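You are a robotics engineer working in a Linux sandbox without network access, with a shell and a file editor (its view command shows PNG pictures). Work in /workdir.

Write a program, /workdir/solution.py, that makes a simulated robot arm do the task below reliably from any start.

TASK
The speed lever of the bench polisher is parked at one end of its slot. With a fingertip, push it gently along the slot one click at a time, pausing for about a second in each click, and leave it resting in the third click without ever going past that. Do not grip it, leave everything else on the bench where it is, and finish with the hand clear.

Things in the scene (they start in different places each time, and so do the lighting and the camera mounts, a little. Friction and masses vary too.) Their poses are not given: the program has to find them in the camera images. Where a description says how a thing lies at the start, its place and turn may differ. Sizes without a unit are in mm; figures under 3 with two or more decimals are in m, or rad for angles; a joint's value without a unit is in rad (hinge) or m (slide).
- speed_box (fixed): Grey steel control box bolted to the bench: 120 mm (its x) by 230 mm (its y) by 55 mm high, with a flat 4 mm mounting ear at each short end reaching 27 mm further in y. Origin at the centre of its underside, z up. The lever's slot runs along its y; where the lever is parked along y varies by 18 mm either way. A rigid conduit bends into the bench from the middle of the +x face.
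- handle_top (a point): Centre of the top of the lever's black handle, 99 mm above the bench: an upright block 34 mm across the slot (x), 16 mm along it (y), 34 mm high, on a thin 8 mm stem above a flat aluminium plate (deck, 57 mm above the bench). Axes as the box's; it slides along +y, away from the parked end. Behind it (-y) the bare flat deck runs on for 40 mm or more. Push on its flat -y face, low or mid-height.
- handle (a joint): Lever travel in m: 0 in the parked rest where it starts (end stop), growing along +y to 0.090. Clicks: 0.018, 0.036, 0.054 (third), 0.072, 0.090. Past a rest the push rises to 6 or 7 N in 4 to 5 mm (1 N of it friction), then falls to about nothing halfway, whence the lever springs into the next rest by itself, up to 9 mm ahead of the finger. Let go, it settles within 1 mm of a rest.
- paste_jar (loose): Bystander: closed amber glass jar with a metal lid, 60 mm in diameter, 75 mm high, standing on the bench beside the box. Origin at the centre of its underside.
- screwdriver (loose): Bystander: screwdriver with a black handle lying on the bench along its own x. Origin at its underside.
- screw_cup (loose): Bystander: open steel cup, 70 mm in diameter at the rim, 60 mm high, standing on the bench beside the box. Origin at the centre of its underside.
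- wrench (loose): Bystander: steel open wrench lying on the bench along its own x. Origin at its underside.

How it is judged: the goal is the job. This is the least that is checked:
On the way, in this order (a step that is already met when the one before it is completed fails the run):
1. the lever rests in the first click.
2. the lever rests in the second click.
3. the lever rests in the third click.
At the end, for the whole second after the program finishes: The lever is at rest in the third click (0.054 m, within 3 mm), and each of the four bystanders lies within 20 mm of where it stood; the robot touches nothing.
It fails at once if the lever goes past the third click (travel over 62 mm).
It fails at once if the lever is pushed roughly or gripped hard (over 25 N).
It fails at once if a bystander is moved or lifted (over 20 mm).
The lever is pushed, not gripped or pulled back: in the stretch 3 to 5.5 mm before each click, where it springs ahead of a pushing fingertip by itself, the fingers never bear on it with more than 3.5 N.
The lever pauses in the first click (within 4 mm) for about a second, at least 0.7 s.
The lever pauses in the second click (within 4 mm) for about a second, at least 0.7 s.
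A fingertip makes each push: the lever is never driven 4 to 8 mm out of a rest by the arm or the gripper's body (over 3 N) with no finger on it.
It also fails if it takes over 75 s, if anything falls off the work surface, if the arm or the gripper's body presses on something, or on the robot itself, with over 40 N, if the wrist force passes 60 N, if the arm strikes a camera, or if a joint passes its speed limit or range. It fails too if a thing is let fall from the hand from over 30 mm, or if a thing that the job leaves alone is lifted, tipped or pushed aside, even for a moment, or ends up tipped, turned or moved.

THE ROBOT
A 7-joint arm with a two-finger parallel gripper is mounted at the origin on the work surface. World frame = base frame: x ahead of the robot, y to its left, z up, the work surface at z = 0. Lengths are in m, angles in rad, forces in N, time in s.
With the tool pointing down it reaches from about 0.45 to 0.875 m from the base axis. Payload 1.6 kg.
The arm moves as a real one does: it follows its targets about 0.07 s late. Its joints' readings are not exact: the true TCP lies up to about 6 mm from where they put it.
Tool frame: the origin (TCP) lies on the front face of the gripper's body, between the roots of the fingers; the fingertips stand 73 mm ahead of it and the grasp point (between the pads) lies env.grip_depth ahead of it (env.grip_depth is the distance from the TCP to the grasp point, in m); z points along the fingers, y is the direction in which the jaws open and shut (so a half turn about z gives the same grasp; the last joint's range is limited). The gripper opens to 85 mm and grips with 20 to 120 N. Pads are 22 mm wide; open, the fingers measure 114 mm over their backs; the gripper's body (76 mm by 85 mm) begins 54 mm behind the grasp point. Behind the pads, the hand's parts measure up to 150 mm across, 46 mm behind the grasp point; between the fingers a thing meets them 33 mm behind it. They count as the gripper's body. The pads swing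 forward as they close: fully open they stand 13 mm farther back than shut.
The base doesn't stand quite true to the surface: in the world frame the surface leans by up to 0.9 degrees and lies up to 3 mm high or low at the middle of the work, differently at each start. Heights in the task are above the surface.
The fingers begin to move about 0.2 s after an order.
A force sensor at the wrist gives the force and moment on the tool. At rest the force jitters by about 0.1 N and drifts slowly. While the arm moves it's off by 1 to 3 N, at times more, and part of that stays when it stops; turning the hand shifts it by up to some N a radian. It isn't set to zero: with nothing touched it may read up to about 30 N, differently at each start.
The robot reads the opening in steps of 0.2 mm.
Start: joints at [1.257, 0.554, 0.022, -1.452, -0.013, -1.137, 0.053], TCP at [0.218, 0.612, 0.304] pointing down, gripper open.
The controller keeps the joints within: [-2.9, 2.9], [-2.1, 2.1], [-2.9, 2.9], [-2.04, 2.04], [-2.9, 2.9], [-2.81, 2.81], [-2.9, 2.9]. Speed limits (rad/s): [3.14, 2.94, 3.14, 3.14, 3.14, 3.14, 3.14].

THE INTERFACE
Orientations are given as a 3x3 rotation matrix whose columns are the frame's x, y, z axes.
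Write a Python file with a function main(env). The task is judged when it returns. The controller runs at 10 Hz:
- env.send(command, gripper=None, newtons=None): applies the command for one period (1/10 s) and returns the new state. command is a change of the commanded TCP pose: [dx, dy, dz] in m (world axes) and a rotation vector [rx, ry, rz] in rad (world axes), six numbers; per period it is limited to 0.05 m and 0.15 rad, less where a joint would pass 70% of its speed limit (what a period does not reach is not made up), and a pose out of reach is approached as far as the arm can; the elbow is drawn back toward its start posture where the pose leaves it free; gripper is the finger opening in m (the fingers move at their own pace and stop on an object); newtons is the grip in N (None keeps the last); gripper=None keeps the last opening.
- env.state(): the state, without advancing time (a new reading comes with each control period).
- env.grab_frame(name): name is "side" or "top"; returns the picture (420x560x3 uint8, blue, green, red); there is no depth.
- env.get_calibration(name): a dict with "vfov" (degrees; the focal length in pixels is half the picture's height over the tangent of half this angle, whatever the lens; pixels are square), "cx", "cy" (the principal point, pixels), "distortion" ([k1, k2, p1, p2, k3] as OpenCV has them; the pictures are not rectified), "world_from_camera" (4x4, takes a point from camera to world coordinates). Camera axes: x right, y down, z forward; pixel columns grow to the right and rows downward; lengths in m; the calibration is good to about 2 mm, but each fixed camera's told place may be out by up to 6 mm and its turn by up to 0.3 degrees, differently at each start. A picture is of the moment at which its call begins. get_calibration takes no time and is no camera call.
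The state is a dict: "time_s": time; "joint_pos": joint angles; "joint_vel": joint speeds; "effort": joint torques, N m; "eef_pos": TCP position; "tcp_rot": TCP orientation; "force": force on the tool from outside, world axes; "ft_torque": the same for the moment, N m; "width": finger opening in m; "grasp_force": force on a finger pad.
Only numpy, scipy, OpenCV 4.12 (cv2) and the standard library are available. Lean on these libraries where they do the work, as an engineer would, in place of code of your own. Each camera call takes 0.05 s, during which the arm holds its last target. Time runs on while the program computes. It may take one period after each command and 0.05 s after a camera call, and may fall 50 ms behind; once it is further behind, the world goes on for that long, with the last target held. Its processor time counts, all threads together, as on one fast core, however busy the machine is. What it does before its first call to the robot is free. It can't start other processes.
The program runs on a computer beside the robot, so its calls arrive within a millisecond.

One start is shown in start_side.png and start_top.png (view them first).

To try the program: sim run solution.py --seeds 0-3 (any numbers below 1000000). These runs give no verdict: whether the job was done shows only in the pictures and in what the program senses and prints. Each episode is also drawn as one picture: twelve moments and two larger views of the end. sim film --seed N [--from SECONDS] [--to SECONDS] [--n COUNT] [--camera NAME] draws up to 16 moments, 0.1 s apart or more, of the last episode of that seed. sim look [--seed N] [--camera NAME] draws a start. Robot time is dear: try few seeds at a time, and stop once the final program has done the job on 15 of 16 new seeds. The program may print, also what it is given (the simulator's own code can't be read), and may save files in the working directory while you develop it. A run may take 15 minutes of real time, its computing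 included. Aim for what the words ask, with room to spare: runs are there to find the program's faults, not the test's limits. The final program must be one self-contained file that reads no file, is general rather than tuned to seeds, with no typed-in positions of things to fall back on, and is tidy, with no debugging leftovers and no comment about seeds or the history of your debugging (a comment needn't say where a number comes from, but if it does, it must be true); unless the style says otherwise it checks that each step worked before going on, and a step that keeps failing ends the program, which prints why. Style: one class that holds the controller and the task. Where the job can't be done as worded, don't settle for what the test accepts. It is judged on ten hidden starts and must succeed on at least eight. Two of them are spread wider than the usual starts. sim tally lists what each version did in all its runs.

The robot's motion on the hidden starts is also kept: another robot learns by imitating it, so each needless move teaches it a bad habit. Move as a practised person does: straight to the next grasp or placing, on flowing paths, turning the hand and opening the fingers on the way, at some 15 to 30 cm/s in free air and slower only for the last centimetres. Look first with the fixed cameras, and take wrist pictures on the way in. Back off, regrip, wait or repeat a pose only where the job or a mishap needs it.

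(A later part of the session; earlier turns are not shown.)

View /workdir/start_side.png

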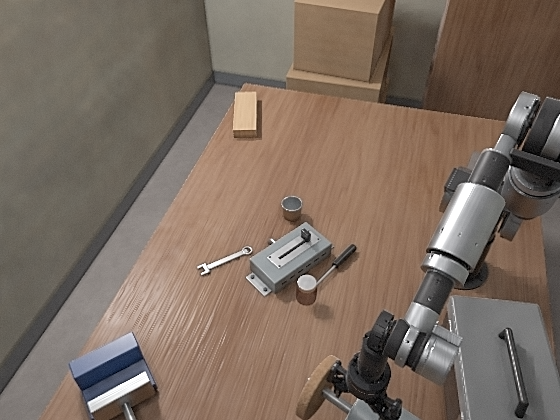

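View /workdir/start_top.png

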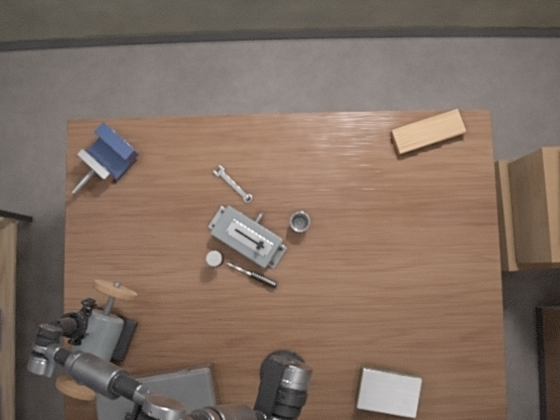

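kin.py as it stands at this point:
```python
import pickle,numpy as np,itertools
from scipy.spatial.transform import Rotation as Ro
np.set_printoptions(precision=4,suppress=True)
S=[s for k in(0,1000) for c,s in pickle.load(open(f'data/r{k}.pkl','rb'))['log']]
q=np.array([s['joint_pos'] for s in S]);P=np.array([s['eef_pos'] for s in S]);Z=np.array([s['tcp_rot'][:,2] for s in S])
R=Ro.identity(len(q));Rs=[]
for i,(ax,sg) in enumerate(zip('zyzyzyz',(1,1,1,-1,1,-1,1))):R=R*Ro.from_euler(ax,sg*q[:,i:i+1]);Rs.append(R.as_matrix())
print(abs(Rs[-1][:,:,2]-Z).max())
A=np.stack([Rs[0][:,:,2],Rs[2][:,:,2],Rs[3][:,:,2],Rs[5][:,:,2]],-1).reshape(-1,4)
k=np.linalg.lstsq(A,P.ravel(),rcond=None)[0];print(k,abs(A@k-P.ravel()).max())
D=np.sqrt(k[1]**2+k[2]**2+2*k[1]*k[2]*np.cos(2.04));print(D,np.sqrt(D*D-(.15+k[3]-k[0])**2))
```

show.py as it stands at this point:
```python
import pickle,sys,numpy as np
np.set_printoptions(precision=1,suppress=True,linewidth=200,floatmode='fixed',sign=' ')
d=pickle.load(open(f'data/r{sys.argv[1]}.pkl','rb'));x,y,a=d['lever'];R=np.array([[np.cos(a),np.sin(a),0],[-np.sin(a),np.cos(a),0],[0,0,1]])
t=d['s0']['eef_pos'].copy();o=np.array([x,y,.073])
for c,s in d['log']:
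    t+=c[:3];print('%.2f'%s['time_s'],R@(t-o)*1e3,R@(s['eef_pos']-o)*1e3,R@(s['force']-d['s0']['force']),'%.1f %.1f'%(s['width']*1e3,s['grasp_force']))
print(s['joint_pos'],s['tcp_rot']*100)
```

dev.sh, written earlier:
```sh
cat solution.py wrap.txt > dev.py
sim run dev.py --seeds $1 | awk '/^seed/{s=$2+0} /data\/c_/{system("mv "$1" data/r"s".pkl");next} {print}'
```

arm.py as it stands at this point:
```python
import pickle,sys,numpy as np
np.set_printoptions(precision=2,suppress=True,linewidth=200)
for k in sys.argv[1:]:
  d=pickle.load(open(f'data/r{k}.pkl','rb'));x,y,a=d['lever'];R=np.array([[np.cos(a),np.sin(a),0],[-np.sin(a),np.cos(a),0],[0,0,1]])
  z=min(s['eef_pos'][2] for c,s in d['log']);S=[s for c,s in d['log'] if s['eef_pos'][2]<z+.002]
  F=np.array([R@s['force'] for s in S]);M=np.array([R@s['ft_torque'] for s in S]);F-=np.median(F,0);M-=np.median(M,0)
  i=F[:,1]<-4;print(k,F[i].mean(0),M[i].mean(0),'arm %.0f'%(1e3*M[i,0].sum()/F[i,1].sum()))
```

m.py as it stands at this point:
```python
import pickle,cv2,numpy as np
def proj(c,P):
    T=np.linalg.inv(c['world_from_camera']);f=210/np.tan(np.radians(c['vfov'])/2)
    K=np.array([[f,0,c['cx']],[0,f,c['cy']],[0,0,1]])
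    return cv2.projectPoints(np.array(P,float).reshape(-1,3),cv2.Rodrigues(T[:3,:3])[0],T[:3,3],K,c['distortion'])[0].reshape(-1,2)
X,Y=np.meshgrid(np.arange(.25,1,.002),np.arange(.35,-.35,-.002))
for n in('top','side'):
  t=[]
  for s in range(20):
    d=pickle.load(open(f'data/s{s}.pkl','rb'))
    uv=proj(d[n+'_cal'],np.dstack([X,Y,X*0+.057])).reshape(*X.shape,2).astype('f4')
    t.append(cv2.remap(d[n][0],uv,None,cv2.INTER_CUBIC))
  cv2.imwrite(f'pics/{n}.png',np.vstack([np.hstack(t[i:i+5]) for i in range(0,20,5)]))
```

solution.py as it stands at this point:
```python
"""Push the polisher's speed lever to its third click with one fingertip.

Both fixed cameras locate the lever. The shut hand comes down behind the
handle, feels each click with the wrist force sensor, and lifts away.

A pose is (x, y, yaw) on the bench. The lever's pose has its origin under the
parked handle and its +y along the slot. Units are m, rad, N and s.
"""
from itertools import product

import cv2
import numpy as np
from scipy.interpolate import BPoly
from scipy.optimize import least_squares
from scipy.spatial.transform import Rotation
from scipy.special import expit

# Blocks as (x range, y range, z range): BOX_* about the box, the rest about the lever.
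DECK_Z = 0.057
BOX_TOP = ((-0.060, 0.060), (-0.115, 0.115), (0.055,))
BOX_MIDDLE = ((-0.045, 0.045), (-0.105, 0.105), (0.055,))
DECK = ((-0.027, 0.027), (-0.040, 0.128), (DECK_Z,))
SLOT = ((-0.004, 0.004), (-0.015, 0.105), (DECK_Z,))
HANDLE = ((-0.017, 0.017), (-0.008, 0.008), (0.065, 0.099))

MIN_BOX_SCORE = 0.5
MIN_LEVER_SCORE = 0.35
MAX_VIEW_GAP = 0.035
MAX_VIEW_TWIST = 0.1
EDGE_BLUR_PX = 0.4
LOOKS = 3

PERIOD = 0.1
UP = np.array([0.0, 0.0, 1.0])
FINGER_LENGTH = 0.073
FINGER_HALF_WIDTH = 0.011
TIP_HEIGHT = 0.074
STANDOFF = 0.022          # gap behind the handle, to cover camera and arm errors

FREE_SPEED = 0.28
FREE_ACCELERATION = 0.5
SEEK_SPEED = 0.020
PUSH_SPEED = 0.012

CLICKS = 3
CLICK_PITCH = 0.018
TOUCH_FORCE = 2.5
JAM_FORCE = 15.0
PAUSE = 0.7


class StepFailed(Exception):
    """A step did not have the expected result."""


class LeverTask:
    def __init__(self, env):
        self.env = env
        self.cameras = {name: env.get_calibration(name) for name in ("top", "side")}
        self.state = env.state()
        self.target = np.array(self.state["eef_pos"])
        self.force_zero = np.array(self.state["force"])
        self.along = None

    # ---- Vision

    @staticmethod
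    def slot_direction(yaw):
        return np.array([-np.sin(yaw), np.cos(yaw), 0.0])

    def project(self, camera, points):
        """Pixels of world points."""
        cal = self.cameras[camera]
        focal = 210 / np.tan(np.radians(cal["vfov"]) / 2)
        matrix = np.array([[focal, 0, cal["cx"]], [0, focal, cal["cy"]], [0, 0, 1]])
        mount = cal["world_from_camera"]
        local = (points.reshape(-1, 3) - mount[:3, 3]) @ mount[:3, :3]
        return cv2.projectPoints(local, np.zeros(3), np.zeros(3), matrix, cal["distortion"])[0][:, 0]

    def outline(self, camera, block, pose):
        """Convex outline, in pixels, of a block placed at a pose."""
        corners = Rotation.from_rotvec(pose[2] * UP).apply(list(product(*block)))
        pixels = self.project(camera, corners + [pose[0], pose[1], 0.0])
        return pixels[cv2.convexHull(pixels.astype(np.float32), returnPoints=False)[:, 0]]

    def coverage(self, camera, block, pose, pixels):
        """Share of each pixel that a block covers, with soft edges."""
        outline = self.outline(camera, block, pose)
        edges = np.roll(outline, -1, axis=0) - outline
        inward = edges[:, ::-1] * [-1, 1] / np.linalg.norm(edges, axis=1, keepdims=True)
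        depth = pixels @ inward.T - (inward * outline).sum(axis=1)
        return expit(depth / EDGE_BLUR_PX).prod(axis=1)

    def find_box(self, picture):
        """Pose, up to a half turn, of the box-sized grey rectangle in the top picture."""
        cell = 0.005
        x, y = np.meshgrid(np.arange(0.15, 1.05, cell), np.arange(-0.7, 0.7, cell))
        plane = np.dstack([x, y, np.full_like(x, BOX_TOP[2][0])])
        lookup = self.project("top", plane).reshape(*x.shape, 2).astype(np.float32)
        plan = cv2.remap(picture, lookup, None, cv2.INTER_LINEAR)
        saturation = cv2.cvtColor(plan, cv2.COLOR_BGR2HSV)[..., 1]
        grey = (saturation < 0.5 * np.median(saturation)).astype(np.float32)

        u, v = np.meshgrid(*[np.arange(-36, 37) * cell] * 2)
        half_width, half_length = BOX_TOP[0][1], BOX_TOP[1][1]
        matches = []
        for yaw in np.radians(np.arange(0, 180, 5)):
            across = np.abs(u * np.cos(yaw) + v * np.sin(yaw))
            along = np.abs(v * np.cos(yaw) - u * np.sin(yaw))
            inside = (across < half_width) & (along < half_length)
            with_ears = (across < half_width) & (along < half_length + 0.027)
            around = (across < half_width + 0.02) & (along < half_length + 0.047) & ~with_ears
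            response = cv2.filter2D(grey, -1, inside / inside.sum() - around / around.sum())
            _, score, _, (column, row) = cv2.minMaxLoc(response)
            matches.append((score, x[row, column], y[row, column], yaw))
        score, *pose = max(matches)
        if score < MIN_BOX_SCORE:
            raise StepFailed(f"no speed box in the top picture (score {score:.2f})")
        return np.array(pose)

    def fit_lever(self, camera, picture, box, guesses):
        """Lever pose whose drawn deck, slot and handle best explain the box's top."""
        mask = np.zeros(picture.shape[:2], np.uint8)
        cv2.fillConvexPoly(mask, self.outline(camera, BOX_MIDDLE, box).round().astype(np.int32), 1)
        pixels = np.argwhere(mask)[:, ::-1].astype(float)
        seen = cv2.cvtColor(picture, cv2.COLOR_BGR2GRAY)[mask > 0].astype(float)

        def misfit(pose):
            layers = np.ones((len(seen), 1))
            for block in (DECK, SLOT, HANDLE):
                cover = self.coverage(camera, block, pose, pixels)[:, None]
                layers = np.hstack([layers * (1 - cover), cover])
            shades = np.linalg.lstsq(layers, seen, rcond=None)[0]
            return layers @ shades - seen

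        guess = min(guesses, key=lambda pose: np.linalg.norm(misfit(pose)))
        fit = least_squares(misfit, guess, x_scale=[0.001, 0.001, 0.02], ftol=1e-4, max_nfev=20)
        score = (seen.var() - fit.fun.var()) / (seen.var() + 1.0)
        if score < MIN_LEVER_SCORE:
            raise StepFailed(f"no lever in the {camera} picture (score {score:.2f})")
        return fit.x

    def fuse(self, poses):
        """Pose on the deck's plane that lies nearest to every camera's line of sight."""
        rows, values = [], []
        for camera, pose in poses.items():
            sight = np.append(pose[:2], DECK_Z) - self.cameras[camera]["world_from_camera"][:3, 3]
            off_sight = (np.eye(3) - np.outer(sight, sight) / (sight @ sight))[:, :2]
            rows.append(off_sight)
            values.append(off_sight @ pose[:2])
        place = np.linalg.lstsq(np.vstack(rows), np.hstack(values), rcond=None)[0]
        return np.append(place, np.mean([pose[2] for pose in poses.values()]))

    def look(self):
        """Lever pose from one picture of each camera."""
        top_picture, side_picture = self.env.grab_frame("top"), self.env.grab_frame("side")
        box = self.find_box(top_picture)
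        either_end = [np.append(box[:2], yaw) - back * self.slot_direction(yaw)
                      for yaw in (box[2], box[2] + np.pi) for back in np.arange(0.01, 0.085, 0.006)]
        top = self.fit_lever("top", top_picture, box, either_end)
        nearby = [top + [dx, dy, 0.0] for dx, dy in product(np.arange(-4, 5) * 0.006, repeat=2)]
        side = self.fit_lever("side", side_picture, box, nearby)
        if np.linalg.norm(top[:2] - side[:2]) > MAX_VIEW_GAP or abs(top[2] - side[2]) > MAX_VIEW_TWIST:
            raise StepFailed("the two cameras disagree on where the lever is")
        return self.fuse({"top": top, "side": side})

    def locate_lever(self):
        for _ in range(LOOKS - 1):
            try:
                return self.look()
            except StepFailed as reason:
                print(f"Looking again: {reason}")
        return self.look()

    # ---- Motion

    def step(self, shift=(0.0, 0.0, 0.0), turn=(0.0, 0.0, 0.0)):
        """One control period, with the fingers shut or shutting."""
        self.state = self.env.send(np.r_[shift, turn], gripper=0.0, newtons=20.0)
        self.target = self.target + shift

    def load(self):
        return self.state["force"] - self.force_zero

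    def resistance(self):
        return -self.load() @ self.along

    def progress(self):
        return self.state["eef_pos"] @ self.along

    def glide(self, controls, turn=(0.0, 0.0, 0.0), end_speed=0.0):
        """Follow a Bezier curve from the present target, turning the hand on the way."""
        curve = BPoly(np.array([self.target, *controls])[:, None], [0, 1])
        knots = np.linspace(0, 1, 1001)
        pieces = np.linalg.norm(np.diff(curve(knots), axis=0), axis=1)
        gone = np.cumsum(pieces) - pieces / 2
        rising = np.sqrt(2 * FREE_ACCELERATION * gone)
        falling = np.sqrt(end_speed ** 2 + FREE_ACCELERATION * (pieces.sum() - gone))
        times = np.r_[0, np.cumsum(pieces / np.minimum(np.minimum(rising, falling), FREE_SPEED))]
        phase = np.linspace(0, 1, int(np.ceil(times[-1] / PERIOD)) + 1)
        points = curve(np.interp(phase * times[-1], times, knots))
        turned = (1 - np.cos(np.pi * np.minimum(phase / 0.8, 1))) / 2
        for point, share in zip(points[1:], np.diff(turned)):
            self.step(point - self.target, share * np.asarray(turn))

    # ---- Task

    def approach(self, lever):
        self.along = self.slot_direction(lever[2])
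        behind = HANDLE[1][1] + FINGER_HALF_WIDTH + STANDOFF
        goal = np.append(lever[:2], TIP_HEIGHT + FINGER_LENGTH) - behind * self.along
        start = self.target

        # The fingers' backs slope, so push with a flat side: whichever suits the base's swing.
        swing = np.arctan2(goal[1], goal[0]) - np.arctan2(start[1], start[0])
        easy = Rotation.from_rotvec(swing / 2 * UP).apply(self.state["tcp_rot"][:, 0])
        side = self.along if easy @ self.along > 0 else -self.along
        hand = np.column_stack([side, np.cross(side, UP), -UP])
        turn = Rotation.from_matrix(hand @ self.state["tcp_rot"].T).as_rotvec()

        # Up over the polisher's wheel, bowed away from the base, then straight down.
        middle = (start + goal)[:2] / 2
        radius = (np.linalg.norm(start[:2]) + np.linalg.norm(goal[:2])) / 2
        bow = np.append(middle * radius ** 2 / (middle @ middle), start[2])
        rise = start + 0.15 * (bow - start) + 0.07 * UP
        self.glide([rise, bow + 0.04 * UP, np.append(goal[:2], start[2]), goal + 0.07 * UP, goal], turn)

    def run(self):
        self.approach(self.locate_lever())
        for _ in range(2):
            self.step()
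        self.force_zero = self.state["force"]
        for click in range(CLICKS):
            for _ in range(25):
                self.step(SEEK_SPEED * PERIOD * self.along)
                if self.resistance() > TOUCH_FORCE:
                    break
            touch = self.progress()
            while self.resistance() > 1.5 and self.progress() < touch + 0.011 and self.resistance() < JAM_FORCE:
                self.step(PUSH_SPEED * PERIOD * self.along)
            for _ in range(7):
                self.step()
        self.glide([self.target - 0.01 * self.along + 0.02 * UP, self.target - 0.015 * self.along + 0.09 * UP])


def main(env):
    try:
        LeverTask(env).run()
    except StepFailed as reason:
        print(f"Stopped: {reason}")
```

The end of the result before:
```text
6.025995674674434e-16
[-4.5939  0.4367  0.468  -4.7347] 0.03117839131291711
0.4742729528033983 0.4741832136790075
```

```bash
cd /workdir; cat >> kin.py <<'E'
A=np.stack([Rs[0][:,:,2],Rs[0][:,:,1],Rs[2][:,:,2],Rs[2][:,:,0],Rs[2][:,:,1],Rs[3][:,:,2],Rs[3][:,:,0],Rs[5][:,:,0],Rs[5][:,:,1]],-1).reshape(-1,9)
b=(P-.25*Z).ravel();k=np.linalg.lstsq(A,b,rcond=None)[0];print(k,abs(A@k-b).max())
for i in range(0,45,3):print(q[i,3],np.hypot(*P[i,:2]),P[i,2])
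E
python3 kin.py
```

```text
6.025995674674434e-16
[-4.5939  0.4367  0.468  -4.7347] 0.03117839131291711
0.4742729528033983 0.4741832136790075
[ 0.2949  0.0828  0.5116 -0.0001 -0.0644  0.4172 -0.     -0.     -0.046 ] 5.886991880865722e-05
-1.4522647029564397 0.6494493734460584 0.3038548220636057
-1.4332497843105787 0.6490834208992139 0.3192461897836103
-1.423027423958008 0.6438010623983702 0.3351202977208552
-1.4383639881491022 0.6329887593364313 0.3416421482552901
-1.4711979581562005 0.6190588536606881 0.3410179091027332
-1.511724010773544 0.6040094633019188 0.33625171933626896
-1.5544993322860143 0.5894778575916033 0.3282127283620941
-1.5957596410782355 0.5769019211365387 0.31713758941994136
-1.632972564651798 0.5674633335920323 0.3041389697761552
-1.6652271083554084 0.5621288094278237 0.28565965779119795
-1.6936957576832274 0.5610064326209543 0.2610686064538754
-1.7218937340583673 0.5629924175558237 0.227711331703634
-1.7531758647913565 0.5641594613363324 0.1877005684621184
-1.7755431059477937 0.5637343671489494 0.15632110197801435
-1.7830319774795984 0.5638068540611645 0.1473038365309839
```

```bash
cd /workdir; python3 - <<'E'
s=open('solution.py').read()
a=s.index("PERIOD = 0.1");b=s.index("class StepFailed")
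s=s[:a]+'''PERIOD = 0.1
UP = np.array([0.0, 0.0, 1.0])
FINGER_LENGTH = 0.073
FINGER_THICKNESS = 0.012
WRIST_TO_TIP = 0.30
MIN_WRIST_RADIUS = 0.485  # nearer to the base, the elbow runs out of range
LEAN = 0.1                # lets the tip meet the handle before the rest of the finger
TIP_HEIGHT = 0.076
STANDOFF = 0.022          # gap behind the handle, to cover camera and arm errors
ARRIVAL_TOLERANCE = 0.006

FREE_SPEED = 0.28
FREE_ACCELERATION = 0.6
FREE_BRAKING = 0.3
SEEK_SPEED = 0.020
PUSH_SPEED = 0.012

CLICKS = 3
CLICK_PITCH = 0.018
PITCH_TOLERANCE = 0.004
MIN_STROKE = 0.010        # past halfway, where the lever springs on by itself
MAX_STROKE = 0.015
PUSH_STIFFNESS = 1700.0   # N/m at the start of a push
TOUCH_FORCE = 2.5
CLICK_DROP = 4.0
JAM_FORCE = 16.0
BUMP_FORCE = 12.0
PAUSE = 0.6               # closing up to the handle again makes this about a second


'''+s[b:]
s=s.replace("from itertools import product","from collections import deque\nfrom itertools import product")
s=s.replace('''        self.force_zero = np.array(self.state["force"])
''','''        self.recent_forces = deque([self.state["force"]], maxlen=5)
''')
a=s.index("    # ---- Motion")
s=s[:a]+'''    # ---- Motion

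    def step(self, shift=(0.0, 0.0, 0.0), turn=(0.0, 0.0, 0.0)):
        """One control period, with the fingers shut or shutting."""
        self.state = self.env.send(np.r_[shift, turn], gripper=0.0, newtons=20.0)
        self.target = self.target + shift
        self.recent_forces.append(self.state["force"])

    def force_baseline(self):
        return np.median(self.recent_forces, axis=0)

    def progress(self):
        """Where the hand is along the slot."""
        return self.state["eef_pos"] @ self.along

    def glide(self, controls, turn=(0.0, 0.0, 0.0)):
        """Follow a Bezier curve from the present target, turning the hand on the way."""
        curve = BPoly(np.array([self.target, *controls])[:, None], [0, 1])
        knots = np.linspace(0, 1, 1001)
        pieces = np.linalg.norm(np.diff(curve(knots), axis=0), axis=1)
        gone = np.cumsum(pieces) - pieces / 2
        ramps = np.minimum(FREE_ACCELERATION * gone, FREE_BRAKING * (pieces.sum() - gone))
        times = np.r_[0, np.cumsum(pieces / np.minimum(np.sqrt(2 * ramps), FREE_SPEED))]
        phase = np.linspace(0, 1, int(np.ceil(times[-1] / PERIOD)) + 1)
        points = curve(np.interp(phase * times[-1], times, knots))
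        # The turn ends early, so that the force reading has settled on arrival.
        turned = (1 - np.cos(np.pi * np.minimum(phase / 0.8, 1))) / 2
        for point, share in zip(points[1:], np.diff(turned)):
            self.step(point - self.target, share * np.asarray(turn))
            if np.linalg.norm(self.state["force"] - self.force_baseline()) > BUMP_FORCE:
                raise StepFailed("the hand met something on its way")
        miss = np.linalg.norm(self.state["eef_pos"] - self.target)
        if miss > ARRIVAL_TOLERANCE:
            raise StepFailed(f"the hand stopped {1000 * miss:.0f} mm from its goal")

    def advance(self, speed, baseline):
        """Move one period along the slot and return the force that opposes it."""
        self.step(speed * PERIOD * self.along)
        load = self.state["force"] - baseline
        if np.linalg.norm(load) > JAM_FORCE:
            raise StepFailed(f"the push is blocked ({np.linalg.norm(load):.0f} N)")
        return -load @ self.along

    # ---- Task

    def pushing_pose(self, tip):
        """TCP position and orientation that put the fingertips at tip, ready to push."""
        pointing = LEAN * self.along - UP
        ends = np.array([tip, tip + (STANDOFF + CLICKS * CLICK_PITCH) * self.along])
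        wrist = min((ends - WRIST_TO_TIP * pointing)[:, :2], key=np.linalg.norm)
        pointing[:2] -= wrist * max(MIN_WRIST_RADIUS / np.linalg.norm(wrist) - 1, 0) / WRIST_TO_TIP

        # The back of either finger will do: take the one that suits the base's swing.
        swing = np.arctan2(tip[1], tip[0]) - np.arctan2(self.target[1], self.target[0])
        easy = Rotation.from_rotvec(swing / 2 * UP).apply(self.state["tcp_rot"][:, 1])
        jaws = self.along if easy @ self.along > 0 else -self.along
        hand = Rotation.align_vectors([pointing, jaws], [[0, 0, 1], [0, 1, 0]], weights=[1e3, 1])[0]
        return tip - hand.apply([0, 0, FINGER_LENGTH]), hand

    def approach(self, lever):
        """One curve: up over the polisher's wheel, round the base, down behind the handle."""
        behind = HANDLE[1][1] + FINGER_THICKNESS + STANDOFF
        goal, hand = self.pushing_pose(np.append(lever[:2], TIP_HEIGHT) - behind * self.along)
        turn = (hand * Rotation.from_matrix(self.state["tcp_rot"]).inv()).as_rotvec()
        start = self.target
        middle = (start + goal)[:2] / 2
        radius = (np.linalg.norm(start[:2]) + np.linalg.norm(goal[:2])) / 2
        bow = np.append(middle * radius ** 2 / (middle @ middle), start[2] + 0.04)
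        rise = start + 0.15 * (bow - start) + 0.065 * UP
        self.glide([rise, bow, np.append(goal[:2], start[2]), goal + 0.07 * UP, goal], turn)
        if self.state["width"] > 0.003:
            raise StepFailed("the fingers did not shut")

    def push_click(self, number, expected, tolerance):
        """Push the lever into its next click. Returns the progress at which it was met."""
        baseline = self.force_baseline()
        resistance = 0.0
        while resistance < TOUCH_FORCE:
            if self.progress() > expected + tolerance + TOUCH_FORCE / PUSH_STIFFNESS:
                raise StepFailed(f"the fingertip did not meet the handle for click {number}")
            resistance = self.advance(SEEK_SPEED, baseline)
        met = self.progress() - resistance / PUSH_STIFFNESS
        if met < expected - tolerance:
            raise StepFailed(f"the fingertip met something too early for click {number}")

        peak = resistance
        while self.progress() < met + MIN_STROKE or resistance > peak - CLICK_DROP:
            if self.progress() > met + MAX_STROKE:
                raise StepFailed(f"the lever was not felt to spring into click {number}")
            resistance = self.advance(PUSH_SPEED, baseline)
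            peak = max(peak, resistance)
        print(f"Click {number}: peak {peak:.1f} N, stroke {1000 * (self.progress() - met):.1f} mm")
        return met

    def push_lever(self):
        met = self.push_click(1, self.progress() + STANDOFF, STANDOFF)
        for number in range(2, CLICKS + 1):
            for _ in range(round(PAUSE / PERIOD)):
                self.step()
            met = self.push_click(number, met + CLICK_PITCH, PITCH_TOLERANCE)

    def withdraw(self):
        back = self.target - 0.01 * self.along
        self.glide([back + 0.02 * UP, back + 0.09 * UP], guarded=False)

    def run(self):
        lever = self.locate_lever()
        self.along = self.slot_direction(lever[2])
        try:
            self.approach(lever)
            self.push_lever()
        finally:
            self.withdraw()
        print("The lever is in the third click and the hand is clear.")


def main(env):
    try:
        LeverTask(env).run()
    except StepFailed as reason:
        print(f"Stopped: {reason}")
'''
s=s.replace("def glide(self, controls, turn=(0.0, 0.0, 0.0)):","def glide(self, controls, turn=(0.0, 0.0, 0.0), guarded=True):").replace('''            if np.linalg.norm(self.state["force"] - self.force_b''','''            if guarded and np.linalg.norm(self.state["force"] - self.force_b''')
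open('solution.py','w').write(s)
E
cat > rep.py <<'E'
# independent check of each run: lever travel from the end picture, dwell and forces from the log
import pickle,sys,numpy as np,cv2,solution as S
from scipy.optimize import least_squares
np.set_printoptions(precision=1,suppress=True,linewidth=200);tiles=[]
for k in sys.argv[1:]:
  d=pickle.load(open(f'data/r{k}.pkl','rb'));x,y,a=lev=d['lever'];R=np.array([[np.cos(a),np.sin(a),0],[-np.sin(a),np.cos(a),0],[0,0,1]])
  A=[s for c,s in d['log']];tip=lambda s:R@(s['eef_pos']+.073*s['tcp_rot'][:,2]-[x,y,0]);q=np.array([s['joint_pos'] for s in A])
  L=[s for s in A if tip(s)[2]<S.TIP_HEIGHT+.003];P=np.array([tip(s) for s in L])*1e3
  F=np.array([R@s['force'] for s in L]);M=np.array([R@s['ft_torque'] for s in L]);F-=np.median(F[:5],0);M-=np.median(M[:5],0)
  g=np.array([s['grasp_force'] for s in L]);c=(-F[:,1]>1.5).astype(int);on=np.nonzero(np.diff(c)==1)[0]+1;off=np.nonzero(np.diff(c)==-1)[0]+1
  i=F[:,1]<-4;met=P[on,1]+F[on,1]/1.7
  T=S.LeverTask.__new__(S.LeverTask);T.cameras=d['cal'];box=lev+.043*R[1]
  p=T.fit_lever('side',dict(d['pics'])['side'],box,[lev+[u,v,0] for u in np.arange(-3,4)*.005 for v in np.arange(-3,4)*.005])
  m=np.zeros((420,560),'u1');cv2.fillConvexPoly(m,T.outline('side',S.BOX_MIDDLE[:1]+((-.03,.12),(.055,)),p).round().astype('i4'),1)
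  px=np.argwhere(m)[:,::-1]*1.;seen=cv2.cvtColor(d['end']['side'],6)[m>0]*1.
  def cost(t):
    l=np.ones((len(seen),1))
    for b,pp in((S.DECK,p),(S.SLOT,p),(S.HANDLE,p+t*R[1])):
      cv=T.coverage('side',b,pp,px)[:,None];l=np.hstack([l*(1-cv),cv])
    return np.linalg.lstsq(l,seen,rcond=None)[1][0]
  tr=min(np.arange(0,.09,.001),key=cost)
  print(k,'r %.2f yaw %4.0f'%(np.hypot(x,y),(np.degrees(a)+180)%360-180),'seen %.0f'%(tr*1e3),'met',met[:1],np.diff(met),'rest s',(on[1:]-off[:len(on)-1])/10,'F',F[i].mean(0),'arm %.0f lat %.0f'%(1e3*M[i,0].sum()/F[i,1].sum(),1e3*M[i,2].sum()/F[i,1].sum()),'noise %.1f'%abs(F[g==0,1]).max(),'dev',np.ptp(P[2:-2],axis=0)[::2],'q4 %.2f q7 %.2f'%(abs(q[:,3]).max(),abs(q[:,6]).max()),'lean %.0f'%(57*L[5]['tcp_rot'][:,2]@R[1]))
  u,v=T.project('side',np.r_[box[:2],.05])[0].astype(int)
  t=np.hstack([cv2.resize(im[v-55:v+55,u-60:u+60],None,fx=2,fy=2,interpolation=2) for im in(dict(d['pics'])['side'],d['end']['side'])]);cv2.putText(t,k,(3,15),0,.5,(0,255,255));tiles.append(t)
while len(tiles)%4:tiles.append(tiles[0]*0)
cv2.imwrite('pics/ends.png',np.vstack([np.hstack(tiles[i:i+4]) for i in range(0,len(tiles),4)]))
E
bash dev.sh 1,11,14,16; python3 rep.py 1 11 14 16
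```

```text
seed 1: ran (12.17 s, 0.17 s of it while the program computed)
  peaks (forces smoothed over 0.04 s; joint_speed as a share of its limit): {'wrist_N': 7.75, 'joint_speed': 0.14}
  printed:
    Click 1: peak 6.9 N, stroke 11.8 mm
    Click 2: peak 7.3 N, stroke 10.2 mm
    Click 3: peak 7.0 N, stroke 11.7 mm
    The lever is in the third click and the hand is clear.
seed 11: ran (11.75 s, 0.15 s of it while the program computed)
  peaks (forces smoothed over 0.04 s; joint_speed as a share of its limit): {'wrist_N': 10.15, 'joint_speed': 0.22}
  printed:
    Click 1: peak 7.0 N, stroke 11.8 mm
    Click 2: peak 7.2 N, stroke 12.2 mm
    Click 3: peak 7.4 N, stroke 10.7 mm
    The lever is in the third click and the hand is clear.
seed 14: ran (11.87 s, 0.17 s of it while the program computed)
  peaks (forces smoothed over 0.04 s; joint_speed as a share of its limit): {'wrist_N': 8.45, 'joint_speed': 0.14}
  printed:
    Click 1: peak 7.5 N, stroke 11.9 mm
    Click 2: peak 6.9 N, stroke 11.4 mm
    Click 3: peak 7.2 N, stroke 10.7 mm
    The lever is in the third click and the hand is clear.
seed 16: ran (12.27 s, 0.17 s of it while the program computed)
  peaks (forces smoothed over 0.04 s; joint_speed as a share of its limit): {'wrist_N': 7.02, 'joint_speed': 0.16}
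  printed:
    Click 1: peak 6.5 N, stroke 11.2 mm
    Click 2: peak 7.1 N, stroke 11.4 mm
    Click 3: peak 7.1 N, stroke 10.5 mm
    The lever is in the third click and the hand is clear.
seed 1 drawn, picture: /workdir/pics/film_26_1.png
seed 11 drawn, picture: /workdir/pics/film_26_11.png
seed 14 drawn, picture: /workdir/pics/film_26_14.png
seed 16 drawn, picture: /workdir/pics/film_26_16.png
4 run
1 r 0.68 yaw   57 seen 53 met [-31.5] [18.2 18. ] rest s [1.2 1.1] F [ 0.6 -6.2 -2.3] arm 188 lat 6 noise 0.4 dev [2.3 1.6] q4 1.46 q7 1.25 lean 6
11 r 0.50 yaw  -89 seen 54 met [-21.7] [18.3 17.7] rest s [1.1 1.2] F [-0.4 -6.1  5.9] arm 172 lat -2 noise 0.4 dev [0.5 1. ] q4 1.99 q7 1.78 lean -4
14 r 0.56 yaw   65 seen 54 met [-20.8] [18. 18.] rest s [1.1 1.1] F [-2.1 -6.2 -3.3] arm 193 lat -9 noise 0.6 dev [2.3 1.1] q4 1.81 q7 1.19 lean 6
16 r 0.47 yaw    3 seen 56 met [-9.] [17.9 18. ] rest s [1.1 1.1] F [-0.6 -6.1 -0.2] arm 181 lat -12 noise 0.5 dev [0.3 0.3] q4 1.95 q7 0.43 lean 6
```

View /workdir/pics/film_26_11.png

```bash
cd /workdir; python3 show.py 1 | sed -n '34,62p'; cat > kin.py <<'E'
import pickle,numpy as np
from scipy.spatial.transform import Rotation as Ro
np.set_printoptions(precision=4,suppress=True)
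S=[s for k in(0,1,11,14,16) for c,s in pickle.load(open(f'data/r{k}.pkl','rb'))['log']]
q=np.array([s['joint_pos'] for s in S]);P=np.array([s['eef_pos'] for s in S])
R=Ro.identity(len(q));Rs=[]
for i,(ax,sg) in enumerate(zip('zyzyzyz',(1,1,1,-1,1,-1,1))):R=R*Ro.from_euler(ax,sg*q[:,i:i+1]);Rs.append(R.as_matrix())
A=np.stack([Rs[0][:,:,2],Rs[0][:,:,1],Rs[2][:,:,2],Rs[2][:,:,1],Rs[3][:,:,2],Rs[5][:,:,1],Rs[5][:,:,2]],-1).reshape(-1,7)
k=np.linalg.lstsq(A,P.ravel(),rcond=None)[0];print(k,abs(A@k-P.ravel()).max())
E
python3 kin.py
```

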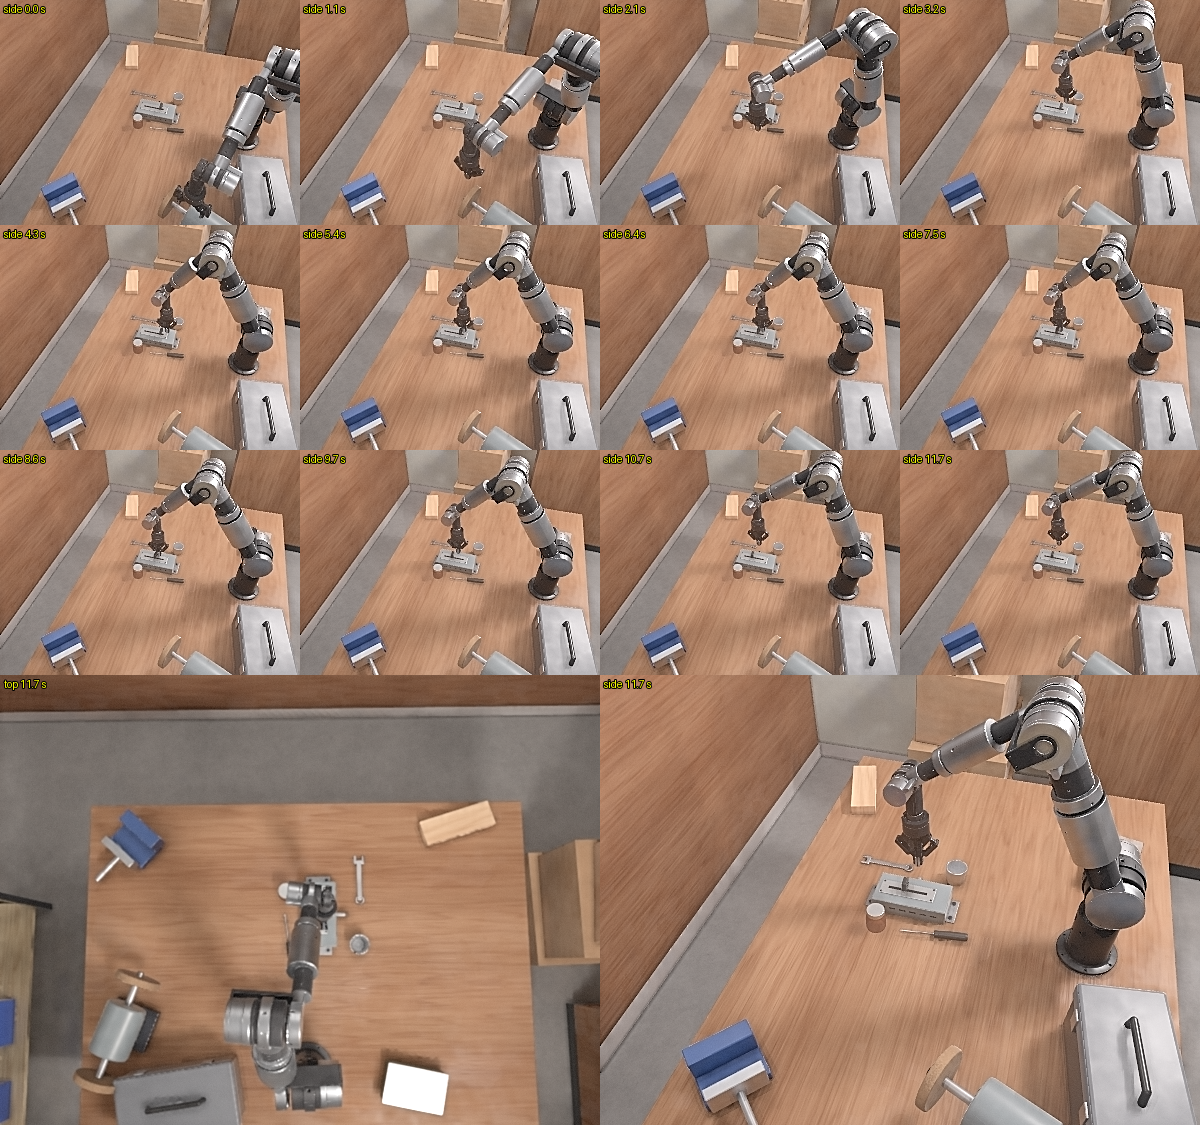

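```text
3.67 [ 128.9   23.9  196.2] [ 139.7   32.7  203.4] [-0.8  0.9 -1.3] 0.0 0.0
3.77 [ 107.1    8.7  187.9] [ 118.1   16.9  195.6] [-0.0  0.1 -0.8] 0.0 0.0
3.87 [ 85.1  -5.6 178.4] [  96.2    2.1  186.9] [-0.9  0.5 -1.3] 0.0 0.0
3.97 [ 63.3 -18.7 167.4] [ 74.2 -11.7 176.9] [-0.8  0.8 -2.5] 0.0 0.0
4.07 [ 43.4 -29.5 155.3] [ 52.8 -23.9 165.4] [ 0.1  0.3 -0.1] 0.0 0.0
4.17 [ 26.8 -37.8 142.2] [ 34.2 -34.5 153.2] [-1.2  0.1 -0.2] 0.0 0.0
4.27 [ 14.2 -43.6 128.3] [ 19.7 -41.6 139.0] [-0.9 -1.0 -0.0] 0.0 0.0
4.37 [  6.0 -47.0 114.1] [  9.6 -45.8 123.8] [-1.0 -0.9  1.3] 0.0 0.0
4.47 [  1.9 -48.6 101.0] [  3.7 -48.0 109.3] [-0.8  0.0 -0.7] 0.0 0.0
4.57 [  0.4 -49.1  90.3] [  1.4 -48.7  96.8] [-0.6 -0.4 -0.3] 0.0 0.0
4.67 [  0.0 -49.2  82.5] [  1.1 -48.8  87.2] [-1.1 -0.4 -0.9] 0.0 0.0
4.77 [  0.0 -49.3  77.6] [  1.1 -48.9  80.8] [-0.5  0.1 -0.6] 0.0 0.0
4.87 [  0.0 -49.3  75.6] [  1.1 -48.9  77.3] [-0.5 -0.1 -0.5] 0.0 0.0
4.97 [  0.0 -47.3  75.6] [  0.8 -48.4  75.8] [-1.3 -0.2 -0.5] 0.0 0.0
5.07 [  0.0 -45.3  75.6] [  0.5 -46.1  75.2] [-1.2  0.2 -0.3] 0.0 0.0
5.17 [  0.0 -43.3  75.6] [  0.4 -44.2  76.0] [-0.8  0.2 -0.3] 0.0 0.0
5.27 [  0.0 -41.3  75.6] [  0.4 -42.4  76.5] [-0.5  0.2 -0.5] 0.0 0.0
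5.37 [  0.0 -39.3  75.6] [  0.2 -40.4  76.6] [-0.8  0.1 -0.1] 0.0 0.0
5.47 [  0.0 -37.3  75.6] [  0.0 -38.5  76.5] [-0.8  0.3 -0.2] 0.0 0.0
5.57 [  0.0 -35.3  75.6] [ -0.1 -37.0  76.6] [ 0.2 -2.5 -1.1] -0.0 1.1
5.67 [  0.0 -33.3  75.6] [ -0.1 -35.6  76.6] [-0.0 -4.5 -2.4] -0.0 2.3
5.77 [  0.0 -32.1  75.6] [ -0.1 -34.2  76.7] [ 0.4 -5.8 -4.3] -0.0 3.1
5.87 [ -0.0 -30.9  75.6] [ -0.1 -33.2  76.7] [ 0.5 -7.0 -3.6] -0.0 3.4
5.97 [ -0.0 -29.7  75.6] [ -0.1 -32.1  76.7] [-0.0 -6.2 -3.6] -0.0 3.4
6.07 [ -0.0 -28.5  75.6] [ -0.1 -30.6  76.7] [ 0.2 -5.5 -2.5] -0.0 2.7
6.17 [ -0.0 -27.3  75.6] [ -0.1 -28.5  76.6] [-0.1 -0.9 -0.3] -0.0 0.4
6.27 [ -0.0 -26.1  75.6] [ -0.6 -26.3  76.3] [-0.8  0.4 -0.2] 0.0 0.0
6.37 [ -0.0 -26.1  75.6] [ -0.5 -25.6  76.5] [-1.1  0.4 -0.7] 0.0 0.0
6.47 [ -0.0 -26.1  75.6] [  0.1 -25.8  76.6] [-0.7  0.3 -0.5] 0.0 0.0
[ 0.281   0.0827  0.5116 -0.0644  0.4172 -0.0459  0.2359] 8.881784197001252e-16
```

```bash
cd /workdir; sed -i 's/^STANDOFF = 0.022/STANDOFF = 0.024/; s/^MIN_STROKE = 0.010/MIN_STROKE = 0.011/; s/^WRIST_TO_TIP = 0.30/WRIST_TO_TIP = 0.31/; s/^ARRIVAL_TOLERANCE = 0.006/ARRIVAL_TOLERANCE = 0.008/; s/^MIN_WRIST_RADIUS = 0.485/MIN_WRIST_RADIUS = 0.490/' solution.py
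python3 - <<'E'
s=open('solution.py').read()
s=s.replace('''        print(f"Stopped: {reason}")''','''        earlier = f"{reason.__context__}; then " if reason.__context__ else ""
        print(f"Stopped: {earlier}{reason}")''')
open('solution.py','w').write(s)
E
cat > stress.py <<'E'
import pickle,numpy as np,cv2,solution as S
from scipy.spatial.transform import Rotation as Ro
rng=np.random.default_rng(0)
class E:
    def __init__(s,d,f):s.d=d;s.f=f
    def get_calibration(s,n):return s.d[n+'_cal']
    def state(s):return s.d['state']
    def grab_frame(s,n):return np.clip(s.f(s.d[n][0].astype(float)),0,255).astype('u1')
fs=dict(dim=lambda i:i*.35+rng.normal(0,3,i.shape),bright=lambda i:i*1.6,warm=lambda i:i*[.8,1,1.15],cool=lambda i:i*[1.15,1,.85],haze=lambda i:i*.6+90,blur=lambda i:cv2.GaussianBlur(i,(0,0),1.2))
D=[pickle.load(open(f'data/s{s}.pkl','rb')) for s in range(20)];ref=[S.LeverTask(E(d,lambda i:i)).look() for d in D]
for n,f in fs.items():
    e=[]
    for k,(d,r) in enumerate(zip(D,ref)):
        try:p=S.LeverTask(E(d,f)).look();e.append([np.linalg.norm((p-r)[:2])*1e3,abs((np.degrees(p[2]-r[2])+180)%360-180)])
        except S.StepFailed as x:print(n,k,x)
    print(n,len(e),np.max(e,0) if e else '')
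S.MIN_BOX_SCORE=9
for d,r in zip(D,ref):
    T=S.LeverTask(E(d,None));im=d['top'][0].copy();o=[]
    for _ in range(2):
        try:T.find_box(im)
        except S.StepFailed as x:o.append(str(x)[-5:-1])
        cv2.circle(im,tuple(T.project('top',np.r_[r[:2],.05]+.04*T.slot_direction(r[2]))[0].astype(int).tolist()),45,(90,120,165),-1)
    print(o,end=' ')
E
python3 stress.py
```

```text
dim 20 [0.48610889 0.11397865]
bright 20 [1.37302286 0.29581022]
warm 0 the two cameras disagree on where the lever is
warm 1 the two cameras disagree on where the lever is
warm 2 no lever in the top picture (score 0.20)
warm 3 no lever in the top picture (score 0.25)
warm 4 no lever in the top picture (score 0.35)
warm 5 no lever in the top picture (score 0.26)
warm 6 the two cameras disagree on where the lever is
warm 7 the two cameras disagree on where the lever is
warm 8 no lever in the top picture (score 0.25)
warm 9 no lever in the top picture (score 0.29)
warm 10 the two cameras disagree on where the lever is
warm 11 no lever in the top picture (score 0.17)
warm 12 the two cameras disagree on where the lever is
warm 13 no lever in the top picture (score 0.28)
warm 17 no lever in the top picture (score 0.25)
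warm 5 [731.52130585 166.78310646]
cool 0 no lever in the top picture (score 0.17)
cool 1 no lever in the top picture (score 0.13)
cool 2 no speed box in the top picture (score 0.44)
cool 3 no lever in the side picture (score 0.30)
cool 4 no lever in the top picture (score 0.17)
cool 5 no lever in the top picture (score 0.19)
cool 6 no lever in the top picture (score 0.10)
cool 7 no lever in the top picture (score 0.31)
cool 8 no lever in the top picture (score 0.07)
cool 9 the two cameras disagree on where the lever is
cool 10 no lever in the top picture (score 0.30)
cool 11 no lever in the top picture (score 0.16)
cool 12 no lever in the top picture (score 0.24)
cool 13 no lever in the top picture (score 0.16)
cool 14 no lever in the side picture (score 0.18)
cool 16 no lever in the top picture (score 0.11)
cool 17 no lever in the top picture (score 0.19)
cool 18 no lever in the top picture (score 0.16)
cool 19 no lever in the top picture (score 0.24)
cool 1 [675.56098063  60.50103424]
haze 20 [0.08509034 0.05901659]
blur 20 [1.27267044 0.55311552]
['0.96', '0.54'] ['0.94', '0.60'] ['0.91', '0.55'] ['0.95', '0.52'] ['0.95', '0.52'] ['0.93', '0.55'] ['0.93', '0.54'] ['0.92', '0.53'] ['0.93', '0.53'] ['0.95', '0.52'] ['0.92', '0.60'] ['0.91', '0.52'] ['0.95', '0.55'] ['0.91', '0.53'] ['0.95', '0.57'] ['0.95', '0.55'] ['0.92', '0.55'] ['0.93', '0.64'] ['0.93', '0.53'] ['0.95', '0.56']
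```

```bash
cd /workdir; python3 - <<'E'
s=open('solution.py').read()
def rep(a,b):
    global s
    assert a in s,a
    s=s.replace(a,b)
rep('''        saturation = cv2.cvtColor(plan, cv2.COLOR_BGR2HSV)[..., 1]
        grey = (saturation < 0.5 * np.median(saturation)).astype(np.float32)
''','''        # Grey is judged against the wooden bench, so the colour of the light drops out.
        redness = np.log((plan[..., 2] + 1.0) / (plan[..., 0] + 1.0))
        lack = np.maximum(np.median(redness) - redness, 0.0)
        grey = (lack > 0.5 * np.percentile(lack, 97)).astype(np.float32)
''')
rep('''        def misfit(pose):
            layers''','''        def draw(pose):
            layers''')
rep('''            return layers @ shades - seen
''','''            return layers @ shades, shades

        def misfit(pose):
            return draw(pose)[0] - seen
''')
rep('''        if score < MIN_LEVER_SCORE:''','''        _, deck, slot, handle = draw(fit.x)[1]
        if score < MIN_LEVER_SCORE or max(slot, handle) > MAX_LEVER_SHADE * deck:''')
rep("MIN_LEVER_SCORE = 0.35\n","MIN_LEVER_SCORE = 0.35\nMAX_LEVER_SHADE = 0.85\n")
rep("MIN_BOX_SCORE = 0.5","MIN_BOX_SCORE = 0.6")
open('solution.py','w').write(s)
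E
python3 stress.py
```

```text
dim 20 [0.15441744 0.11397865]
bright 20 [1.52435106 0.27449242]
warm 20 [0.07468096 0.01958274]
cool 20 [0.04780196 0.00934179]
haze 20 [0.15719544 0.05901659]
blur 20 [1.27267044 0.55311552]
['0.94', '0.52'] ['0.94', '0.57'] ['0.91', '0.55'] ['0.94', '0.52'] ['0.93', '0.54'] ['0.93', '0.58'] ['0.92', '0.56'] ['0.90', '0.55'] ['0.91', '0.54'] ['0.94', '0.48'] ['0.90', '0.54'] ['0.88', '0.51'] ['0.94', '0.56'] ['0.89', '0.56'] ['0.95', '0.56'] ['0.93', '0.56'] ['0.93', '0.57'] ['0.92', '0.51'] ['0.91', '0.52'] ['0.95', '0.61']
```

```bash
cd /workdir; bash dev.sh 100-107 | grep -v drawn; python3 rep.py $(seq 100 107)
```

View /workdir/pics/ends.png

```text
seed 100: ran (12.87 s, 0.17 s of it while the program computed)
  peaks (forces smoothed over 0.04 s; joint_speed as a share of its limit): {'wrist_N': 7.4, 'joint_speed': 0.14}
  printed:
    Click 1: peak 7.1 N, stroke 13.5 mm
    Click 2: peak 7.4 N, stroke 11.3 mm
    Click 3: peak 7.0 N, stroke 11.5 mm
    The lever is in the third click and the hand is clear.
seed 101: ran (12.38 s, 0.18 s of it while the program computed)
  peaks (forces smoothed over 0.04 s; joint_speed as a share of its limit): {'wrist_N': 8.05, 'joint_speed': 0.14}
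  printed:
    Click 1: peak 7.1 N, stroke 13.0 mm
    Click 2: peak 7.0 N, stroke 12.8 mm
    Click 3: peak 6.9 N, stroke 11.1 mm
    The lever is in the third click and the hand is clear.
seed 102: ran (11.81 s, 0.21 s of it while the program computed)
  peaks (forces smoothed over 0.04 s; joint_speed as a share of its limit): {'wrist_N': 7.33, 'joint_speed': 0.16}
  printed:
    Click 1: peak 7.6 N, stroke 12.3 mm
    Click 2: peak 6.8 N, stroke 12.1 mm
    Click 3: peak 7.0 N, stroke 11.1 mm
    The lever is in the third click and the hand is clear.
seed 103: ran (12.36 s, 0.16 s of it while the program computed)
  peaks (forces smoothed over 0.04 s; joint_speed as a share of its limit): {'wrist_N': 7.84, 'joint_speed': 0.16}
  printed:
    Click 1: peak 7.0 N, stroke 12.4 mm
    Click 2: peak 6.8 N, stroke 12.9 mm
    Click 3: peak 6.8 N, stroke 11.5 mm
    The lever is in the third click and the hand is clear.
seed 104: ran (11.84 s, 0.14 s of it while the program computed)
  peaks (forces smoothed over 0.04 s; joint_speed as a share of its limit): {'wrist_N': 8.92, 'joint_speed': 0.19}
  printed:
    Click 1: peak 7.2 N, stroke 12.4 mm
    Click 2: peak 7.4 N, stroke 11.9 mm
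    Click 3: peak 6.9 N, stroke 12.2 mm
    The lever is in the third click and the hand is clear.
seed 105: ran (11.73 s, 0.13 s of it while the program computed)
  peaks (forces smoothed over 0.04 s; joint_speed as a share of its limit): {'wrist_N': 6.95, 'joint_speed': 0.15}
  printed:
    Click 1: peak 7.4 N, stroke 13.0 mm
    Click 2: peak 7.0 N, stroke 11.4 mm
    Click 3: peak 6.8 N, stroke 12.1 mm
    The lever is in the third click and the hand is clear.
seed 106: ran (12.73 s, 0.13 s of it while the program computed)
  peaks (forces smoothed over 0.04 s; joint_speed as a share of its limit): {'wrist_N': 6.97, 'joint_speed': 0.16}
  printed:
    Click 1: peak 6.9 N, stroke 11.1 mm
    Click 2: peak 6.9 N, stroke 13.0 mm
    Click 3: peak 7.0 N, stroke 11.3 mm
    The lever is in the third click and the hand is clear.
seed 107: ran (12.9 s, 0.1 s of it while the program computed)
  peaks (forces smoothed over 0.04 s; joint_speed as a share of its limit): {'wrist_N': 7.89, 'joint_speed': 0.15}
  printed:
    Click 1: peak 7.4 N, stroke 13.0 mm
    Click 2: peak 7.4 N, stroke 13.0 mm
    Click 3: peak 7.1 N, stroke 12.4 mm
    The lever is in the third click and the hand is clear.
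8 run
100 r 0.65 yaw   17 seen 54 met [-11.6] [17.9 18.2] rest s [1.2 1.1] F [-0.4 -5.9 -1.3] arm 186 lat -2 noise 0.7 dev [1.1 1.1] q4 1.58 q7 0.52 lean 6
101 r 0.63 yaw   39 seen 55 met [-15.] [18.  18.1] rest s [1.2 1.1] F [-0.6 -6.2 -2.2] arm 186 lat -2 noise 0.7 dev [1.7 1.1] q4 1.65 q7 0.75 lean 6
102 r 0.42 yaw  -28 seen 54 met [-21.5] [18.3 17.9] rest s [1.2 1.2] F [ 0.4 -6.1  1.5] arm 162 lat -47 noise 0.6 dev [0.7 0.3] q4 1.94 q7 0.34 lean 1
103 r 0.51 yaw   13 seen 56 met [-30.9] [17.6 18.3] rest s [1.2 1.1] F [-1.9 -5.8 -1.7] arm 197 lat -9 noise 0.5 dev [1.7 0.9] q4 1.90 q7 0.92 lean 6
104 r 0.52 yaw  -48 seen 54 met [-15.] [18.1 17.9] rest s [1.2 1. ] F [ 0.4 -6.3  4.4] arm 156 lat -6 noise 0.6 dev [2.  1.2] q4 1.92 q7 0.90 lean 1
105 r 0.56 yaw    5 seen 54 met [-20.3] [17.7 18.2] rest s [1.2 1.1] F [-0.  -6.  -0.1] arm 182 lat -0 noise 0.5 dev [0.2 0.6] q4 1.80 q7 0.24 lean 6
106 r 0.58 yaw   -9 seen 53 met [-13.1] [18.3 17.8] rest s [1.1 1.2] F [-0.2 -6.   0.3] arm 180 lat -4 noise 0.6 dev [0.2 0.8] q4 1.76 q7 0.30 lean 6
107 r 0.53 yaw   30 seen 56 met [-12.3] [18.1 18.2] rest s [1.2 1.1] F [-2.  -5.8 -2.1] arm 188 lat -10 noise 0.8 dev [1.7 0.9] q4 1.90 q7 0.94 lean 6
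```

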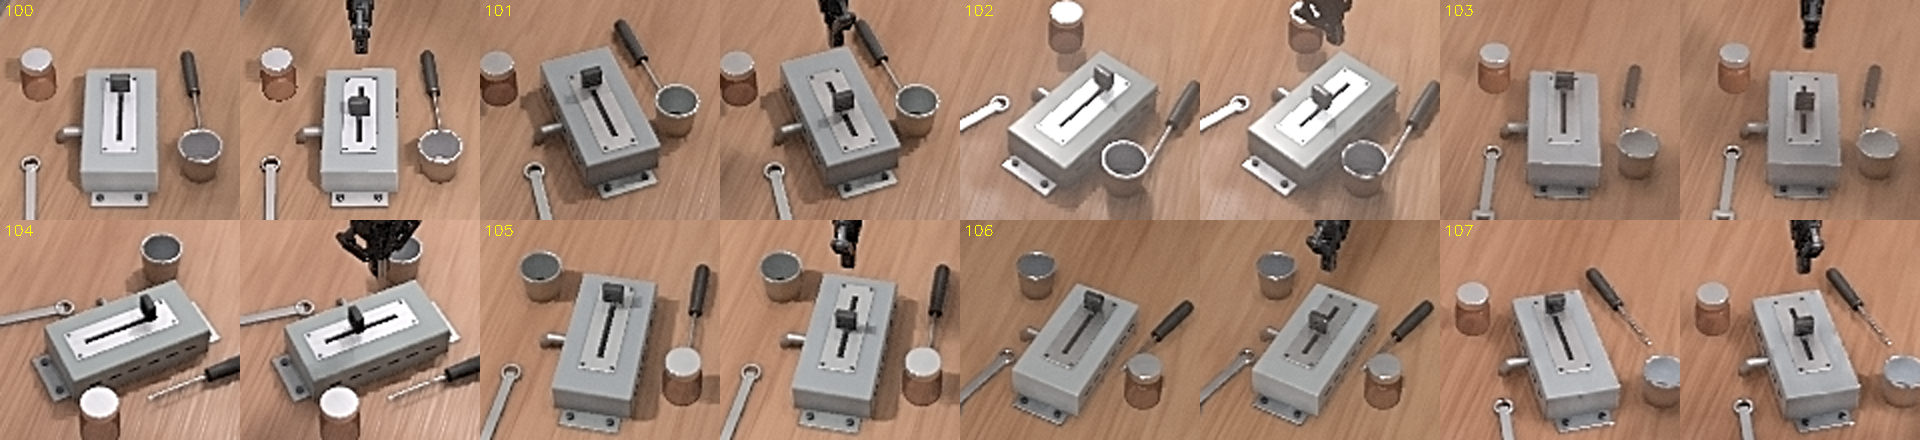

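```bash
cd /workdir; python3 show.py 100 | awk '$1>5.6 && $1<7.6'; python3 show.py 107 | awk '$1>5.6 && $1<7.6'; time sim look --seed 200 --camera top
```

```text
5.67 [  0.0 -25.3  75.6] [  0.0 -26.4  76.1] [-1.9  0.9 -0.2] 0.0 0.0
5.77 [  0.0 -23.3  75.6] [  0.0 -24.4  76.1] [-2.2  1.1 -0.4] 0.0 0.0
5.87 [  0.0 -21.3  75.6] [  0.0 -22.4  76.1] [-2.0  1.2  0.4] 0.0 0.0
5.97 [  0.0 -19.3  75.6] [  0.0 -20.4  76.1] [-1.7  1.3 -0.1] 0.0 0.0
6.07 [  0.0 -17.3  75.6] [  0.0 -18.4  76.1] [-1.6  1.2  0.3] 0.0 0.0
6.17 [  0.0 -15.3  75.6] [  0.0 -17.1  76.2] [-1.9 -1.7 -0.8] -0.0 1.3
6.27 [  0.0 -14.1  75.6] [ -0.0 -16.0  76.2] [-1.2 -3.2 -1.8] -0.0 2.3
6.37 [  0.0 -12.9  75.6] [ -0.1 -15.1  76.2] [-1.5 -4.7 -1.7] -0.0 2.9
6.47 [  0.0 -11.7  75.6] [ -0.1 -14.3  76.2] [-1.2 -5.2 -2.4] -0.0 3.3
6.57 [  0.0 -10.5  75.6] [ -0.1 -13.4  76.2] [-1.6 -6.0 -2.3] -0.0 3.5
6.67 [ 0.0 -9.3 75.6] [ -0.1 -12.2  76.2] [-0.8 -5.6 -2.0] -0.0 3.3
6.77 [ 0.0 -8.1 75.6] [ -0.1 -10.6  76.2] [-1.5 -3.7 -1.7] -0.0 2.4
6.87 [ 0.0 -6.9 75.6] [-0.0 -7.8 76.1] [-1.6  1.8  0.4] -0.0 0.0
6.97 [ 0.0 -5.7 75.6] [ 0.1 -5.3 76.0] [-1.7  1.3  0.2] 0.0 0.0
7.07 [ 0.0 -5.7 75.6] [ 0.2 -4.6 76.1] [-1.7  0.9 -0.0] 0.0 0.0
7.17 [ 0.0 -5.7 75.6] [ 0.4 -4.3 76.1] [-2.2  0.7  0.3] 0.0 0.0
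7.27 [ 0.0 -5.7 75.6] [ 0.6 -4.0 76.1] [-1.5  1.1  0.2] 0.0 0.0
7.37 [ 0.0 -5.7 75.6] [ 0.5 -4.4 76.1] [-1.6  0.8 -0.2] 0.0 0.0
7.47 [ 0.0 -5.7 75.6] [ 0.3 -5.0 76.1] [-1.7  1.4 -0.1] 0.0 0.0
7.57 [ 0.0 -5.7 75.6] [ 0.1 -5.4 76.1] [-1.6  1.0  0.2] 0.0 0.0
5.70 [ -0.0 -25.3  75.6] [  0.3 -26.1  76.5] [-1.0 -0.5 -0.2] 0.0 0.0
5.80 [ -0.0 -23.3  75.6] [  0.3 -24.1  76.5] [-1.4 -0.4 -0.5] 0.0 0.0
5.90 [ -0.0 -21.3  75.6] [  0.3 -22.1  76.5] [-1.3  0.2 -0.6] 0.0 0.0
6.00 [ -0.0 -19.3  75.6] [  0.3 -20.1  76.5] [-1.1  0.1 -0.1] 0.0 0.0
6.10 [ -0.0 -17.3  75.6] [  0.3 -18.3  76.5] [-1.6 -0.8 -0.4] -0.0 0.6
6.20 [ -0.0 -15.3  75.6] [  0.3 -17.1  76.6] [-1.5 -3.9 -2.6] -0.0 1.9
6.30 [ -0.0 -14.1  75.6] [  0.3 -15.7  76.6] [-2.1 -5.2 -3.8] -0.0 2.8
6.40 [ -0.0 -12.9  75.6] [  0.3 -14.8  76.6] [-2.1 -6.3 -3.5] -0.0 3.2
6.50 [ -0.0 -11.7  75.6] [  0.2 -13.9  76.6] [-1.7 -6.7 -4.1] -0.0 3.5
6.60 [ -0.0 -10.5  75.6] [  0.2 -12.7  76.6] [-1.2 -6.7 -3.9] -0.0 3.3
6.70 [-0.0 -9.3 75.6] [  0.2 -11.1  76.6] [-1.0 -4.5 -3.2] -0.0 2.4
6.80 [-0.0 -8.1 75.6] [ 0.3 -8.8 76.5] [-1.0  0.2  0.1] -0.0 0.0
6.90 [-0.0 -6.9 75.6] [ 0.3 -6.7 76.4] [-1.1 -0.1 -0.2] 0.0 0.0
7.00 [-0.0 -6.9 75.6] [ 0.3 -5.9 76.5] [-1.4  0.3 -0.1] 0.0 0.0
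7.10 [-0.0 -6.9 75.6] [ 0.6 -5.9 76.5] [-1.0  0.4 -0.3] 0.0 0.0
7.20 [-0.0 -6.9 75.6] [ 0.9 -5.7 76.5] [-1.2  0.5 -0.3] 0.0 0.0
7.30 [-0.0 -6.9 75.6] [ 1.1 -5.7 76.4] [-1.0  0.3 -0.2] 0.0 0.0
7.40 [-0.0 -6.9 75.6] [ 1.0 -5.9 76.4] [-1.5  0.3 -0.4] 0.0 0.0
7.50 [-0.0 -6.9 75.6] [ 0.7 -6.2 76.4] [-1.3  0.0 -0.1] 0.0 0.0
picture: /workdir/pics/look_2.png

real	0m2.536s
user	0m0.034s
sys	0m0.014s
```

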